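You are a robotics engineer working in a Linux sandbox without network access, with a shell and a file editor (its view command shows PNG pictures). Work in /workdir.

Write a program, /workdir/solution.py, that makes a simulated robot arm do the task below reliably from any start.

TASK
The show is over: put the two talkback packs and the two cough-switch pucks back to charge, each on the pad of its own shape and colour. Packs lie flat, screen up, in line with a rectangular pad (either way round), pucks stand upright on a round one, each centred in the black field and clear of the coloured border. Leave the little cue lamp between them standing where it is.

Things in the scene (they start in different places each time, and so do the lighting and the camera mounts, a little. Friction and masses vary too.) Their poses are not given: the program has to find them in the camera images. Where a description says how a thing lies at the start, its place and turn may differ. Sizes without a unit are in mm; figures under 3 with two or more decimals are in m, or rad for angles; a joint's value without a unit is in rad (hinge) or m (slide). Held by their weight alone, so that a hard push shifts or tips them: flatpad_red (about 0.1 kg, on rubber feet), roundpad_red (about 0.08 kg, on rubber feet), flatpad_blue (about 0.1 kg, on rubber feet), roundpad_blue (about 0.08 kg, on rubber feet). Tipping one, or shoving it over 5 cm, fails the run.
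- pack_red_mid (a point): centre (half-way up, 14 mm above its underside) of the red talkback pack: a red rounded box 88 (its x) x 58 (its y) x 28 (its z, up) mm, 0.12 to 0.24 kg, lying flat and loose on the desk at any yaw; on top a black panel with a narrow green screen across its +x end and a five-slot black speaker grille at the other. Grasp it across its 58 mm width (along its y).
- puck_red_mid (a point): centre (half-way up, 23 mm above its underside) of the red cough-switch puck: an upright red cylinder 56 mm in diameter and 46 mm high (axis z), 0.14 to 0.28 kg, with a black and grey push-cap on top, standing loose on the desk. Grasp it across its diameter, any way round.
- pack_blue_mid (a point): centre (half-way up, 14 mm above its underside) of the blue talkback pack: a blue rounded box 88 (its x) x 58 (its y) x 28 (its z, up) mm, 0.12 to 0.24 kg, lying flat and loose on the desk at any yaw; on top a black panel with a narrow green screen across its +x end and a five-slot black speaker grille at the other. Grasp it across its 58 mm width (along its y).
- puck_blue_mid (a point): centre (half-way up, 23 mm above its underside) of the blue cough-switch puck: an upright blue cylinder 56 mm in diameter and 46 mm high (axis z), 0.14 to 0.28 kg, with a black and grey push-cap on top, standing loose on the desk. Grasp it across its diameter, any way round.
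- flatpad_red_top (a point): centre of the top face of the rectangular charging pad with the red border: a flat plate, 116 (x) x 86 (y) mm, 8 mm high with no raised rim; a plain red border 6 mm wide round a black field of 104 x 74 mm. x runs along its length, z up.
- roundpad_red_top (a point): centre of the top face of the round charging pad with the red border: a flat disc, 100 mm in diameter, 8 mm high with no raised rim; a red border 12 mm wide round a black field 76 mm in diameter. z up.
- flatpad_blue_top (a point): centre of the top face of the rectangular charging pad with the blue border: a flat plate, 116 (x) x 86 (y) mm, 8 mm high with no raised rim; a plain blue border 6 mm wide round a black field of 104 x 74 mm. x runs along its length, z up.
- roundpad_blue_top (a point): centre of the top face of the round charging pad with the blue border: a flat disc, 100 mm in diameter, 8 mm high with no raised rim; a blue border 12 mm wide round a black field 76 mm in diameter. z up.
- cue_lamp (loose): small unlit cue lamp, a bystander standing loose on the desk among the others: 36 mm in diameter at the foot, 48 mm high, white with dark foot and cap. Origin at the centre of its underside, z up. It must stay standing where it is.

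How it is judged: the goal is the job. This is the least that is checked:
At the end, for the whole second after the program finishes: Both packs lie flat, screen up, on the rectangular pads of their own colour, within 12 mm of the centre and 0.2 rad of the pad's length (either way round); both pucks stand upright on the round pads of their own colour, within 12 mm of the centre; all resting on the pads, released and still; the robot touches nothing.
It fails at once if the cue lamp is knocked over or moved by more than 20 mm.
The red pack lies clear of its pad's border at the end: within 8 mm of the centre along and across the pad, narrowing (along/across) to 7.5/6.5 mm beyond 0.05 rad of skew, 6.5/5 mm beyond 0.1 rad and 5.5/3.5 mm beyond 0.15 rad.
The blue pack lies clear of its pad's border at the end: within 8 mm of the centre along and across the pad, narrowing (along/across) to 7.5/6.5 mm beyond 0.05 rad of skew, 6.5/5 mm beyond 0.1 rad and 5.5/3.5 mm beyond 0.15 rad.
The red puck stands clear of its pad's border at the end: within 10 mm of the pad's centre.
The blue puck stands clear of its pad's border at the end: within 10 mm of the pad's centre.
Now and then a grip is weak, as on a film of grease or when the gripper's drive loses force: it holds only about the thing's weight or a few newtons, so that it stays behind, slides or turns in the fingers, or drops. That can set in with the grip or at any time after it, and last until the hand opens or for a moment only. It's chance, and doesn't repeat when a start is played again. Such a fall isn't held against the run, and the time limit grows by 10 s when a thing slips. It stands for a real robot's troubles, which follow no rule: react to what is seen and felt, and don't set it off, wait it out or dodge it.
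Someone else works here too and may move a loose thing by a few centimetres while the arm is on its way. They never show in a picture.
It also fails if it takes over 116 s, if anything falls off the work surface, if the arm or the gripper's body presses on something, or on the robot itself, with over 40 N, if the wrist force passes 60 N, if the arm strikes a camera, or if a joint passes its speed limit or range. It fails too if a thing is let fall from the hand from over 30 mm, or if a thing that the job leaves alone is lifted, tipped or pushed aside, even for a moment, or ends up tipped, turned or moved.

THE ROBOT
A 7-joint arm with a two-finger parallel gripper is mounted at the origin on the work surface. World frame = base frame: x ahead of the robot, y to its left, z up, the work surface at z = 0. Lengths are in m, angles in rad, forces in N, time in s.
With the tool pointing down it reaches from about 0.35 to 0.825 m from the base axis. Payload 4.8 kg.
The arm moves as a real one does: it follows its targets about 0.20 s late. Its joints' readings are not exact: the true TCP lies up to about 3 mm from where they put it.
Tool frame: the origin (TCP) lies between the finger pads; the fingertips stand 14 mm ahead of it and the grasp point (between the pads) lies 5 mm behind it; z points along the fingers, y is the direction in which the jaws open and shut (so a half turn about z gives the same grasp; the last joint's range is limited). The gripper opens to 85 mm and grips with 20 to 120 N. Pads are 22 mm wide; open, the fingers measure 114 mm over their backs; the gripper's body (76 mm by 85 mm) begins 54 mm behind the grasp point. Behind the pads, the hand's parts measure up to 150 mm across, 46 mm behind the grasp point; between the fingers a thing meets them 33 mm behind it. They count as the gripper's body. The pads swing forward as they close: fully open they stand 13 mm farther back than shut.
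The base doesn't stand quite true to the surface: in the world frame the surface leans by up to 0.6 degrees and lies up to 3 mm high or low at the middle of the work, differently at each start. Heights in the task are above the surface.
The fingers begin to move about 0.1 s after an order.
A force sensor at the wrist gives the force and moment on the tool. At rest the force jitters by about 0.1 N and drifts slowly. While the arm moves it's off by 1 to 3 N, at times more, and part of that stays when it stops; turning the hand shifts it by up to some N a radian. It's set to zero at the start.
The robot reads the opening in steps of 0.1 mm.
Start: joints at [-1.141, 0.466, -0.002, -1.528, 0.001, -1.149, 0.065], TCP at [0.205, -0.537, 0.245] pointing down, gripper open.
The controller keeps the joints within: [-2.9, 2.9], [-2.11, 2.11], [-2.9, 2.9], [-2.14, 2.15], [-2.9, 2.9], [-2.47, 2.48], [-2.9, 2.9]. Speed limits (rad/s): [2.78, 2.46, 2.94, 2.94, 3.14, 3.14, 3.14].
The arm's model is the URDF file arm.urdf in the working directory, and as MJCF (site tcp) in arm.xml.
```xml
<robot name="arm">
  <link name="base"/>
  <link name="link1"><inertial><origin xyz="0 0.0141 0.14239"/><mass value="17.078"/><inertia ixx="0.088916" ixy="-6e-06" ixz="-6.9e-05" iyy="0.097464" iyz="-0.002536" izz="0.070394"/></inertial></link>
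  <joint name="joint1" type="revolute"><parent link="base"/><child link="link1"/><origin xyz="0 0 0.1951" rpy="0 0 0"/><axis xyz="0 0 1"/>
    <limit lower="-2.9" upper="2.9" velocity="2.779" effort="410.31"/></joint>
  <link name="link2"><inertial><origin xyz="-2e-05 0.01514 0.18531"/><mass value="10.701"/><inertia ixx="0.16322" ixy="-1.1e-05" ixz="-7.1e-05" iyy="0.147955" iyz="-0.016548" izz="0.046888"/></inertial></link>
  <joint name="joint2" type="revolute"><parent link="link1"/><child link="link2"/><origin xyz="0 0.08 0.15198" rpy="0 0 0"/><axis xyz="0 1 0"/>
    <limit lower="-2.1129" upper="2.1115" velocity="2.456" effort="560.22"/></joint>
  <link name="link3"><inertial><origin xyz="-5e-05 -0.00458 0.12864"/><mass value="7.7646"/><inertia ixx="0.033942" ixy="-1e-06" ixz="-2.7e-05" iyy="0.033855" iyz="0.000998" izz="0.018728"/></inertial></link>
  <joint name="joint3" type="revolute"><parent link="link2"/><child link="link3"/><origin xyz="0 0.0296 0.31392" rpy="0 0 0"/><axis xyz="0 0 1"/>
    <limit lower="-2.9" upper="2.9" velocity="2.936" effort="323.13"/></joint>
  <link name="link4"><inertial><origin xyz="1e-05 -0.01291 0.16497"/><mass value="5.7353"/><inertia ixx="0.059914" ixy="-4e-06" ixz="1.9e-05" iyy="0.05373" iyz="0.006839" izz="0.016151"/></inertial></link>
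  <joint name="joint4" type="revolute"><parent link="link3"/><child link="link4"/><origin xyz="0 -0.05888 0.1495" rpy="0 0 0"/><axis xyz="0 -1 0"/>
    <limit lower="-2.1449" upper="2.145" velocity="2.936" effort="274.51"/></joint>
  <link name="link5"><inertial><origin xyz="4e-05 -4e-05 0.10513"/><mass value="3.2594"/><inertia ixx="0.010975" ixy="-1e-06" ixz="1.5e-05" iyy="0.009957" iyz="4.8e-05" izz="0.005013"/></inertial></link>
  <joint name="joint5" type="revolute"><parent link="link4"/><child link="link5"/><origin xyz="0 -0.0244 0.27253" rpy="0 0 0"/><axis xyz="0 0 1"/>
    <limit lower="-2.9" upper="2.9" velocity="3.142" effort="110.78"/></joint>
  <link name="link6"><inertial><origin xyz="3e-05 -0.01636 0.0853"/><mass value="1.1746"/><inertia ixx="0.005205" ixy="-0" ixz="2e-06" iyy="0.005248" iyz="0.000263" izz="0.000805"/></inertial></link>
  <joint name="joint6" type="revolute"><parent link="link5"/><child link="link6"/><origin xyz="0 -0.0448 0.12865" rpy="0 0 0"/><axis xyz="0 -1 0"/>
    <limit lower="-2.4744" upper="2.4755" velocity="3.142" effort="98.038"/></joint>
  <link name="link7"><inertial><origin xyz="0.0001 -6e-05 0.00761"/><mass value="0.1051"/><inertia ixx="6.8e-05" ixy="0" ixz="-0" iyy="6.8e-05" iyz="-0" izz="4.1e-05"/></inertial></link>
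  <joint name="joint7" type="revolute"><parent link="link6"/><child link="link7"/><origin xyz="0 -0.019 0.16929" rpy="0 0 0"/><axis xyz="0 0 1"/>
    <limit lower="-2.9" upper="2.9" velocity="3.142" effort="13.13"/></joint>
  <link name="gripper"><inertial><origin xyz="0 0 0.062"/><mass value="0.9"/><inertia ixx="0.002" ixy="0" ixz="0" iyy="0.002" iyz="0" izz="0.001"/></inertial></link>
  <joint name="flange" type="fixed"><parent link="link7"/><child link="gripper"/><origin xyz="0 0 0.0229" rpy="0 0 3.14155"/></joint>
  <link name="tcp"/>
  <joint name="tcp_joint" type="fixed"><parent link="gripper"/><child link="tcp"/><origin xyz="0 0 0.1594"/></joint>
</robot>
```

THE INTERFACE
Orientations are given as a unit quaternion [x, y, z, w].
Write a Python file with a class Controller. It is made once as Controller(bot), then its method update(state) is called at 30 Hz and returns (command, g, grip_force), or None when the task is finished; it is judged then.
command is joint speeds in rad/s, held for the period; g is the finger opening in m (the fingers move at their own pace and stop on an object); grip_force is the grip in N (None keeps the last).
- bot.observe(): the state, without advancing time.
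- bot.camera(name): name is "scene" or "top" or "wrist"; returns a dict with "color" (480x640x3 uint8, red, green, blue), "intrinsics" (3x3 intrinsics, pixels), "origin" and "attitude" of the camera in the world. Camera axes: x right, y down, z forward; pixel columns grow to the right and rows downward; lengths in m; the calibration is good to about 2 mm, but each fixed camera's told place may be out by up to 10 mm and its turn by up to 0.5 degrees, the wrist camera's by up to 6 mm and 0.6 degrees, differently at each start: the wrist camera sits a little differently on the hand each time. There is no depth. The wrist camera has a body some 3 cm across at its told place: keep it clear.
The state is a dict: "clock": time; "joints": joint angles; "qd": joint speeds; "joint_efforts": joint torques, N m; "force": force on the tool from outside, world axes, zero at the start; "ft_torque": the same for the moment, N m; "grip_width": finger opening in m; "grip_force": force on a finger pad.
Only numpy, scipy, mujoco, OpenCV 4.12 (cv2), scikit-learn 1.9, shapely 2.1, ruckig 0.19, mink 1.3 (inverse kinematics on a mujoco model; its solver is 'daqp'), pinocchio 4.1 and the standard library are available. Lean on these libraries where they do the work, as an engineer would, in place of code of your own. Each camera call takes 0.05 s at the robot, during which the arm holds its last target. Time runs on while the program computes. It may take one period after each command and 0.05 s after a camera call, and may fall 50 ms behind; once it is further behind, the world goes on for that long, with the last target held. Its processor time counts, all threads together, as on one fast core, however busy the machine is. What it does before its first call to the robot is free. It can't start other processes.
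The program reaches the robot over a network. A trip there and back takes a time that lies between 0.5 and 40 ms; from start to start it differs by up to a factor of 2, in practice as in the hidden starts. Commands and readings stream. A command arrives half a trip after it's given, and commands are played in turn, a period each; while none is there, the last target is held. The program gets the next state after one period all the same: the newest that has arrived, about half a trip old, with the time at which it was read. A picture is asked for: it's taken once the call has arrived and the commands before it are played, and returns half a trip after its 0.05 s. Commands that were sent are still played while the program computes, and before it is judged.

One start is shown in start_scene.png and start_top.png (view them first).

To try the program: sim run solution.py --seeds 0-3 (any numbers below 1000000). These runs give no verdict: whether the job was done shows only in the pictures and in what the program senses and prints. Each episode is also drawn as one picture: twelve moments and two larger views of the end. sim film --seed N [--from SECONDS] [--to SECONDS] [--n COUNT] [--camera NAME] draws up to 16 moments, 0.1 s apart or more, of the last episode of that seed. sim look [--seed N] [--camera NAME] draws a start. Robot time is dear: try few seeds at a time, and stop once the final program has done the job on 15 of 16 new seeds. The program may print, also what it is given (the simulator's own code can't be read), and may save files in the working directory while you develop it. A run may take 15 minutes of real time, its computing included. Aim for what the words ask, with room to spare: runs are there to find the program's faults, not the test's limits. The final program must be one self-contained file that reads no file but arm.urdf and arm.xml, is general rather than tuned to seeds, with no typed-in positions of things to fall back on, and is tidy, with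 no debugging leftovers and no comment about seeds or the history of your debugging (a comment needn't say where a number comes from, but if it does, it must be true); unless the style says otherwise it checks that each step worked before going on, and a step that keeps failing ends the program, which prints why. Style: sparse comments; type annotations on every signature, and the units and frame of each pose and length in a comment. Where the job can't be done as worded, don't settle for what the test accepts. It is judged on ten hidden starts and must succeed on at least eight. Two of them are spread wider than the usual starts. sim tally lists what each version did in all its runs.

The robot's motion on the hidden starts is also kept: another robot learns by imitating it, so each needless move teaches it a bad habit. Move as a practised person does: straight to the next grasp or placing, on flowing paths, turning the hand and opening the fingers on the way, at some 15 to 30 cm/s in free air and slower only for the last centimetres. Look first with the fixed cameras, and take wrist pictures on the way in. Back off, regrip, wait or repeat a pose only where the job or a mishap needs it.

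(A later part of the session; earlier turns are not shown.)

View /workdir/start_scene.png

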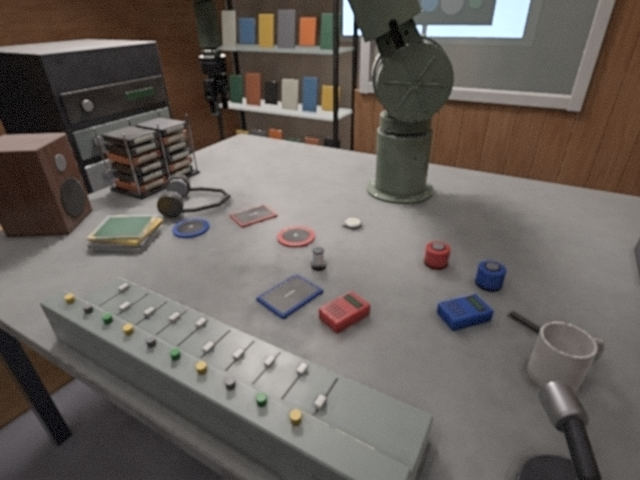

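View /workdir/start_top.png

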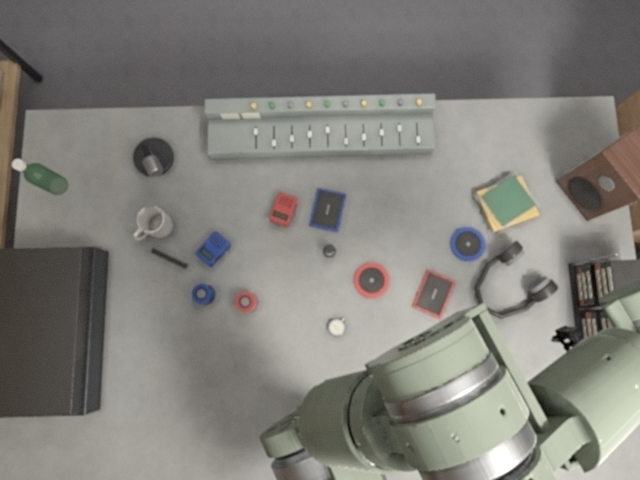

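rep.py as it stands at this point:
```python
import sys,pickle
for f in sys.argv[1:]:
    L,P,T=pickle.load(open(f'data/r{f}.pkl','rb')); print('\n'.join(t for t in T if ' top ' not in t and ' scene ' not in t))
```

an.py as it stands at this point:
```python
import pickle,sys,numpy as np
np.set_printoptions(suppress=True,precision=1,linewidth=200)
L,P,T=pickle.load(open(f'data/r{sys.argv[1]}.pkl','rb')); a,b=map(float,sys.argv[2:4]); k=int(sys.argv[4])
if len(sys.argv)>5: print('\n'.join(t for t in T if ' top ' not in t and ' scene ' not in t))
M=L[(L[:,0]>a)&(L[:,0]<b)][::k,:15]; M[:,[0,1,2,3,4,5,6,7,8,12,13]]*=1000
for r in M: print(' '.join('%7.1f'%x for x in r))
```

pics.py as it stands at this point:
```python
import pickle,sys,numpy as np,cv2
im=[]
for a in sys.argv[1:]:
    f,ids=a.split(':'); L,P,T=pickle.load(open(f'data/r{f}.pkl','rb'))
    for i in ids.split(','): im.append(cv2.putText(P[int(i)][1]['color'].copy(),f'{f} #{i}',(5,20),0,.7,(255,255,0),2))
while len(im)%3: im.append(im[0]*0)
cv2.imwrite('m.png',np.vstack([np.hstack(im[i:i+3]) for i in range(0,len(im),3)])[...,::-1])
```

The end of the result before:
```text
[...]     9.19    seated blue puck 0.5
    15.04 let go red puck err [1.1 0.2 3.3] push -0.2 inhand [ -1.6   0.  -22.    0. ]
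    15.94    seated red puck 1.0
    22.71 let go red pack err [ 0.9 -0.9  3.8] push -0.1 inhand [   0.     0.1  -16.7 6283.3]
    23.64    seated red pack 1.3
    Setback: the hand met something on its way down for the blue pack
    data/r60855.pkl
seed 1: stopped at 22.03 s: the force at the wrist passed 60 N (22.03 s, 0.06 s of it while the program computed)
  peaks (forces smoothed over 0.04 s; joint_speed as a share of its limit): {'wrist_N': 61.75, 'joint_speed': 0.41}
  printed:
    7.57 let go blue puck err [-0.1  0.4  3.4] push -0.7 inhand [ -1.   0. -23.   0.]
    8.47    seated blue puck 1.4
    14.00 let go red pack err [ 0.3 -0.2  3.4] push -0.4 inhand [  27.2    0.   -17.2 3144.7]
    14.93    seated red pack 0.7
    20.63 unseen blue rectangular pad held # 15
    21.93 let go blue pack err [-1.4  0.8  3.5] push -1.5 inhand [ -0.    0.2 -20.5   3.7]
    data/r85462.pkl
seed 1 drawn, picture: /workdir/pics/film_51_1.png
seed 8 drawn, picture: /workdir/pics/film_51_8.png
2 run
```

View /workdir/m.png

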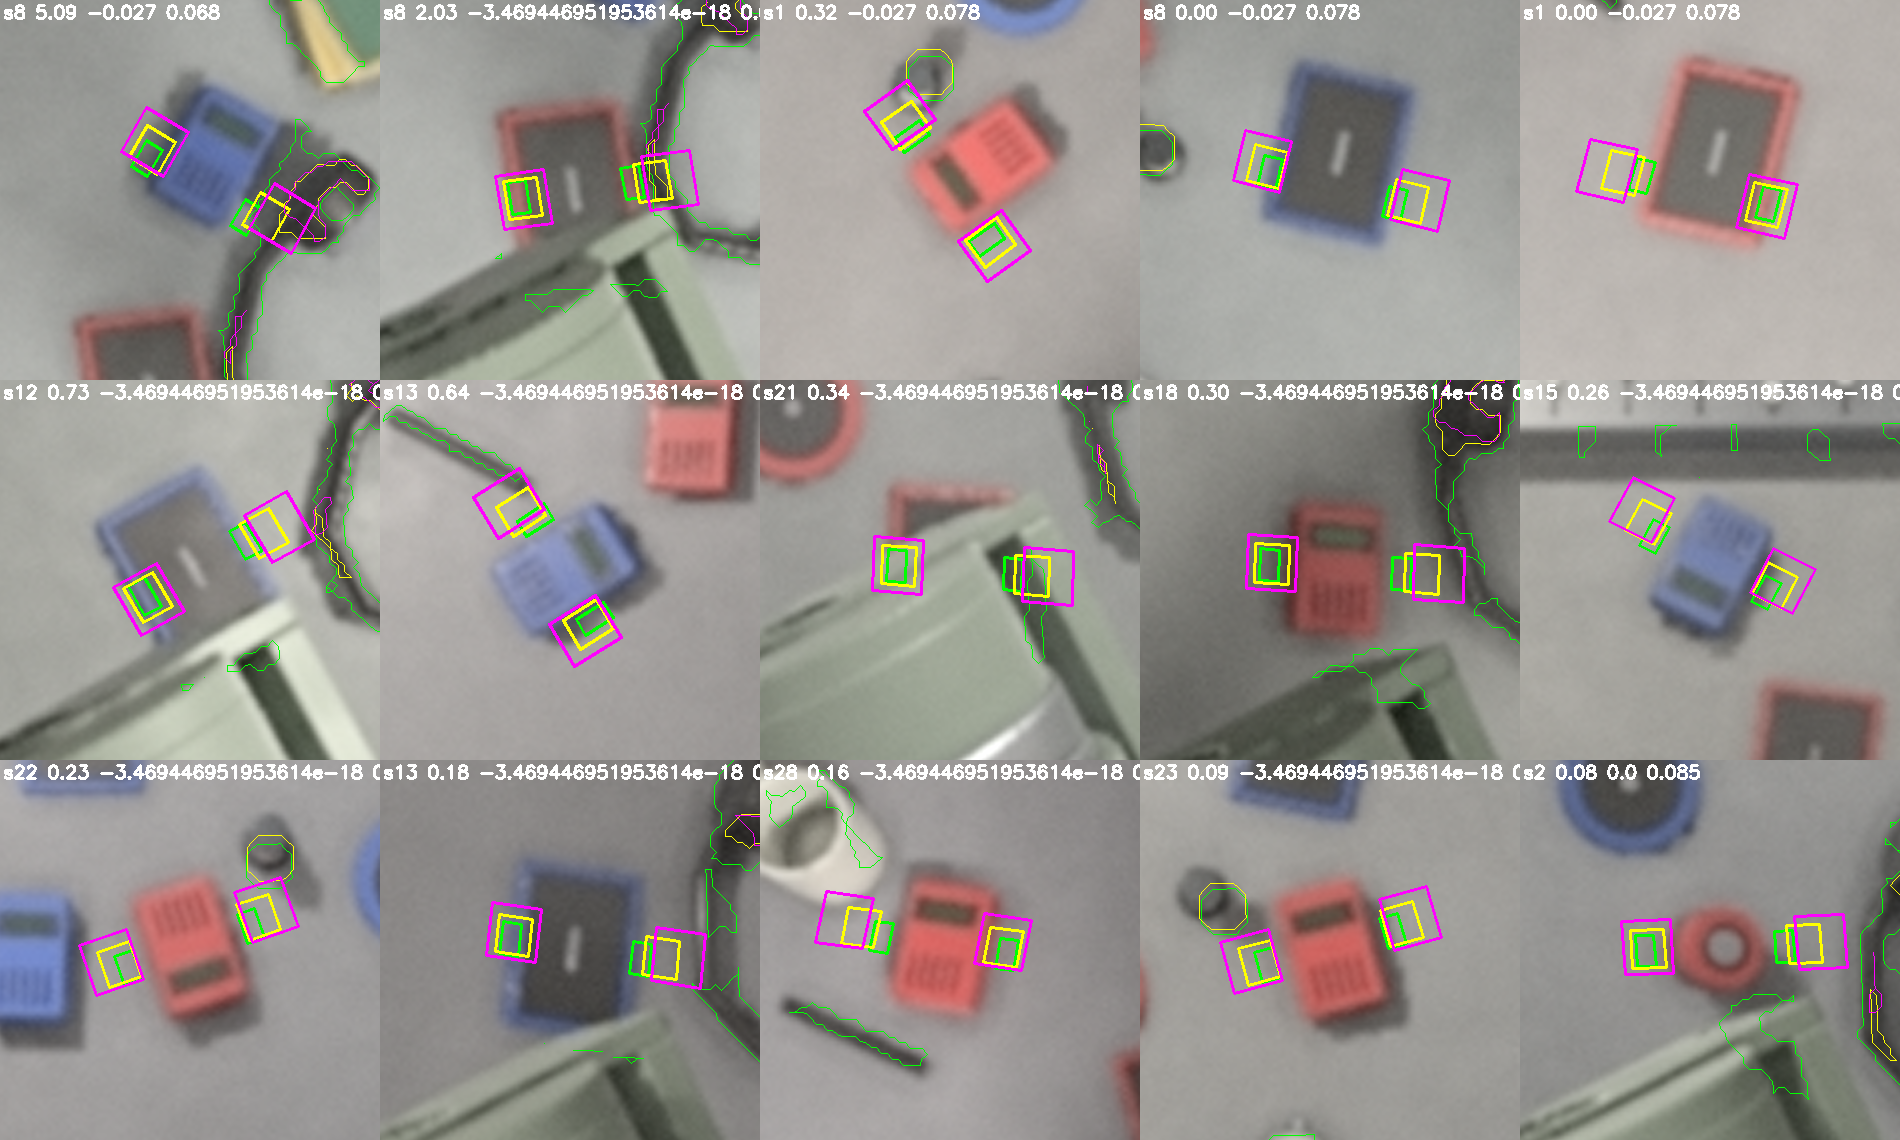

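```bash
cd /workdir; python rep.py 85462 | tail -16; python an.py 85462 17.9 22.1 3; python an.py 85462 21.8 22.1 1; python rep.py 60855 | tail; python an.py 60855 25.9 26.2 1; python pics.py 85462:14,15,16 60855:-3,-2,-1
```

View /workdir/m.png

```text
  13.25 #11 wrist red rectangular pad v0.29 s0.95 [ 1.4 -0.2 -1.1  4.9] 
14.00 let go red pack err [ 0.3 -0.2  3.4] push -0.4 inhand [  27.2    0.   -17.2 3144.7]
14.17    released z [0.9 0.4 0.2] peak 1.4
plan blue pack 1.31 0.49 -3.469446951953614e-18 0.078 0.078
  14.93 #12 wrist red rectangular pad v0.67 s1.00 [0.9 0.1 0.5 1.5] 
  14.93 #12 wrist red pack v0.90 s0.98 [ 0.1  0.2 -0.5  9.5] 
14.93    seated red pack 0.7
  16.26 #13 wrist red rectangular pad v0.17 s1.00 [-2.8  1.9 -0.6  0.9] 
  16.26 #13 wrist blue pack v0.97 s0.98 [ 0.9 -1.7 -5.   0.3] 
  16.98 #14 wrist blue pack v1.00 s0.90 [-0.8  0.  -1.9 -0.1] 
  20.63 #15 wrist blue pack* v0.47 s0.84 [ 1.3  0.8 -3.4  9.1] 
  20.63 #15 wrist blue round pad v0.35 s1.00 [0.9 2.3 0.5 0. ] 
20.63 unseen blue rectangular pad held # 15
  20.98 #16 wrist blue pack* v0.49 s0.76 [-0.4  0.1 -0.9  2.9] 
  20.98 #16 wrist blue rectangular pad v0.28 s1.00 [ 1.8  1.6  1.  -1.6] 
21.93 let go blue pack err [-1.4  0.8  3.5] push -1.5 inhand [ -0.    0.2 -20.5   3.7]
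17933.3   621.4   256.5    14.3  1308.1   621.7   256.6    14.9  1308.0    -3.7    11.3    -0.1    57.0    69.5     0.0
18033.3   621.4   256.5    14.3  1308.1   622.1   256.8    15.2  1308.0    -4.0    11.2     0.7    48.0    60.6     0.4
18133.3   621.4   256.5    14.3  1308.1   622.4   256.8    15.5  1308.0    -3.5    11.0    -0.6    40.0    57.6    21.7
18233.3   621.4   256.5    14.7  1308.1   622.3   256.9    15.6  1308.0    -3.8    11.0    -1.8    40.0    57.6    21.8
18333.3   621.4   256.5    17.6  1308.1   622.2   256.9    15.6  1308.1    -3.7    10.9    -1.9    40.0    57.6    21.8
18433.3   621.4   256.5    25.1  1308.1   622.2   256.8    15.7  1308.0    -3.9    10.8    -1.9    40.0    57.6    21.8
18533.3   621.4   256.5    37.4  1308.1   622.3   256.9    15.9  1308.1    -3.4    11.1    -2.1    40.0    57.6    21.8
18633.3   621.3   256.2    52.6  1306.1   620.7   256.2    19.5  1308.1    -3.9    10.9    -2.9    40.0    57.3    38.7
18733.3   620.6   253.7    68.3  1292.1   620.2   255.9    30.2  1307.9    -4.2    10.4    -2.5    40.0    57.3    38.7
18833.3   618.8   247.0    82.0  1260.9   621.2   256.2    47.1  1307.5    -4.0    11.3    -1.9    40.0    57.3    38.7
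18933.3   615.5   235.1    91.4  1222.2   622.1   256.4    66.1  1295.1    -3.6    10.6    -1.6    40.0    57.3    38.7
19033.3   610.7   217.9    95.8  1183.1   624.4   254.8    84.0  1272.1    -3.6    12.2    -0.2    40.0    57.6    20.1
19133.3   604.6   195.8    96.9  1144.0   623.2   244.2    94.9  1238.0    -2.2    11.8    -3.5    40.0    57.1    40.7
19233.3   597.7   170.7    96.9  1104.8   614.2   224.2    97.7  1198.2    -2.4    10.8    -1.6    40.0    57.1    40.5
19333.3   590.5   144.7    96.9  1065.7   606.6   201.8    98.3  1158.5    -2.9    10.9    -1.7    40.0    57.1    40.5
19433.3   583.3   118.7    96.9  1026.6   600.3   178.0    99.0  1119.2    -2.3    11.1    -1.9    40.0    57.1    40.5
19533.3   576.2    92.7    96.9   987.4   593.5   152.7    99.5  1079.7    -2.2    10.3    -2.0    40.0    57.1    40.5
19633.3   569.0    66.6    96.9   948.3   586.4   126.7   100.0  1040.2    -2.4    10.4    -1.6    40.0    57.1    40.5
19733.3   561.8    40.6    96.9   909.2   579.3   100.7   100.2  1000.6    -2.1    10.4    -1.8    40.0    57.1    40.5
19833.3   554.6    14.6    96.9   870.0   572.1    74.7   100.2   959.4    -0.9    10.6    -1.8    40.0    57.1    40.5
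19933.3   547.4   -11.4    96.9   830.9   564.8    48.7   100.1   919.2    -1.6    10.4    -2.2    40.0    57.1    40.5
20033.3   540.2   -37.5    96.9   791.8   557.5    22.6   100.0   880.0    -1.8    10.6    -2.0    40.0    57.1    40.5
20133.3   533.0   -63.5    96.9   752.6   550.2    -3.4    99.9   840.8    -1.7    10.8    -1.4    40.0    57.1    40.5
20233.3   525.8   -89.5    96.9   713.5   542.9   -29.4    99.9   801.6    -0.4    11.6    -1.6    40.0    57.1    40.5
20333.3   518.7  -115.4    96.9   674.4   535.6   -55.4    99.9   762.2    -0.5     9.9    -1.9    40.0    57.1    40.5
20433.3   512.0  -139.7    96.9   635.3   528.3   -81.4    99.8   722.9     0.2    10.9    -2.7    40.0    57.1    40.5
20533.3   506.3  -160.4    96.5   596.1   521.0  -107.2    99.8   683.2    -0.0    10.4    -1.4    40.0    57.1    40.5
20633.3   502.0  -176.0    93.6   556.9   514.1  -131.6    99.7   643.0    -0.4     9.0    -2.0    40.0    57.1    40.5
20783.3   498.6  -186.1    87.8   518.7   506.2  -161.1    99.6   587.3    -0.2     8.6    -1.6    40.0    57.1    40.5
20883.3   496.5  -191.0    81.2   491.5   504.8  -173.7    99.2   560.5    -0.3     8.4    -1.4    40.0    57.1    40.5
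20983.3   495.4  -192.5    76.4   481.9   502.7  -183.2    95.0   528.4     0.7     8.8    -1.5    40.0    57.1    40.5
21133.3   495.7  -192.1    74.1   481.1   496.8  -190.3    82.6   494.9     0.3     9.3    -2.4    40.0    57.1    40.5
21233.3   496.4  -191.6    71.8   480.9   494.5  -191.7    76.4   485.4     0.2     9.0    -2.6    40.0    57.1    40.5
21333.3   496.4  -191.6    67.2   480.9   494.6  -192.0    73.7   481.3     0.7     9.4    -2.0    40.0    57.1    40.5
21433.3   496.4  -191.6    59.0   480.9   496.3  -192.3    72.7   479.5     0.7     9.1    -1.5    40.0    57.1    40.5
21533.3   496.4  -191.6    49.1   480.9   498.2  -192.0    70.1   479.7     0.5     9.3    -1.0    40.0    57.1    40.5
21633.3   496.4  -191.6    39.7   480.9   498.8  -191.6    63.5   480.0     1.1     8.9    -1.3    40.0    57.1    40.5
21733.3   496.4  -191.6    32.8   480.9   498.0  -191.3    53.4   479.8     0.9     8.6    -0.7    40.0    57.1    40.5
21833.3   496.4  -191.6    30.2   480.9   496.4  -191.0    42.2   479.1     0.9     9.0    -1.6    40.0    57.1    40.5
21933.3   496.4  -191.6    29.9   480.9   495.0  -190.8    33.4   478.6     0.9     9.3    -2.6    78.0    57.1    40.5
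21833.3   496.4  -191.6    30.2   480.9   496.4  -191.0    42.2   479.1     0.9     9.0    -1.6    40.0    57.1    40.5
21866.7   496.4  -191.6    30.0   480.9   495.8  -191.0    38.8   478.9     0.5     8.6    -1.8    40.0    57.1    40.5
21900.0   496.4  -191.6    29.9   480.9   495.4  -190.9    35.9   478.7     0.2     8.7    -2.2    40.0    57.1    40.5
21933.3   496.4  -191.6    29.9   480.9   495.0  -190.8    33.4   478.6     0.9     9.3    -2.6    78.0    57.1    40.5
21966.7   496.4  -191.6    29.9   480.9   494.8  -190.7    31.5   478.5     0.5     9.1    -2.6    78.0    57.1    40.5
22000.0   496.4  -191.6    29.9   480.9   494.8  -190.8    30.3   478.6    -7.6    18.6    64.4    78.0    57.1    48.3
  21.71 #16 wrist red rectangular pad v0.33 s1.00 [  1.5   1.9   0.5 -10.5] 
22.71 let go red pack err [ 0.9 -0.9  3.8] push -0.1 inhand [   0.     0.1  -16.7 6283.3]
22.88    released z [1.7 1.2 1. ] peak 1.5
plan blue pack -0.52 -0.22 -0.027 0.068 0.078
  23.64 #17 wrist red rectangular pad v0.53 s1.00 [ 0.9  0.6  1.3 -2. ] 
  23.64 #17 wrist red pack v0.83 s0.76 [0.7 0.2 1.6 0.1] 
23.64    seated red pack 1.3
  24.23 #18 wrist red rectangular pad v0.46 s0.98 [ 0.1  0.4 -2.3 -4. ] 
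  24.23 #18 wrist blue pack v0.77 s0.99 [ 2.1  2.2 -3.2 14.4] 
  25.13 #19 wrist blue pack v0.99 s0.93 [-1.8  0.6 -1.4  8. ] 
25925.0   468.4  -416.3    22.0  -504.0   469.8  -415.6    37.4  -502.3     4.3    -1.0     0.1    68.0    68.0     0.0
25958.3   468.4  -416.3    20.2  -504.0   469.8  -415.5    35.2  -502.2     4.7    -1.1     0.3    68.0    68.0     0.0
25991.7   468.4  -416.3    18.8  -504.0   469.8  -415.5    33.1  -502.1     4.8    -0.9     0.3    68.0    68.0     0.0
26025.0   468.4  -416.3    17.7  -504.0   469.8  -415.6    30.9  -502.1     5.4    -0.9     0.0    68.0    68.0     0.0
26058.3   468.4  -416.3    17.1  -504.0   469.7  -415.7    28.9  -502.3     5.0    -0.9     0.3    68.0    68.0     0.0
26091.7   468.4  -416.3    16.7  -504.0   469.6  -415.9    26.9  -502.6     4.6    -1.0     0.1    68.0    68.0     0.0
26125.0   468.4  -416.3    16.5  -504.0   469.4  -416.0    24.9  -502.9     4.0     2.0     5.1    68.0    68.0     0.0
26158.3   468.4  -416.3    16.5  -504.0   468.7  -415.5    23.2  -503.5    -5.0    29.8    35.4    68.0    68.0     0.0
```

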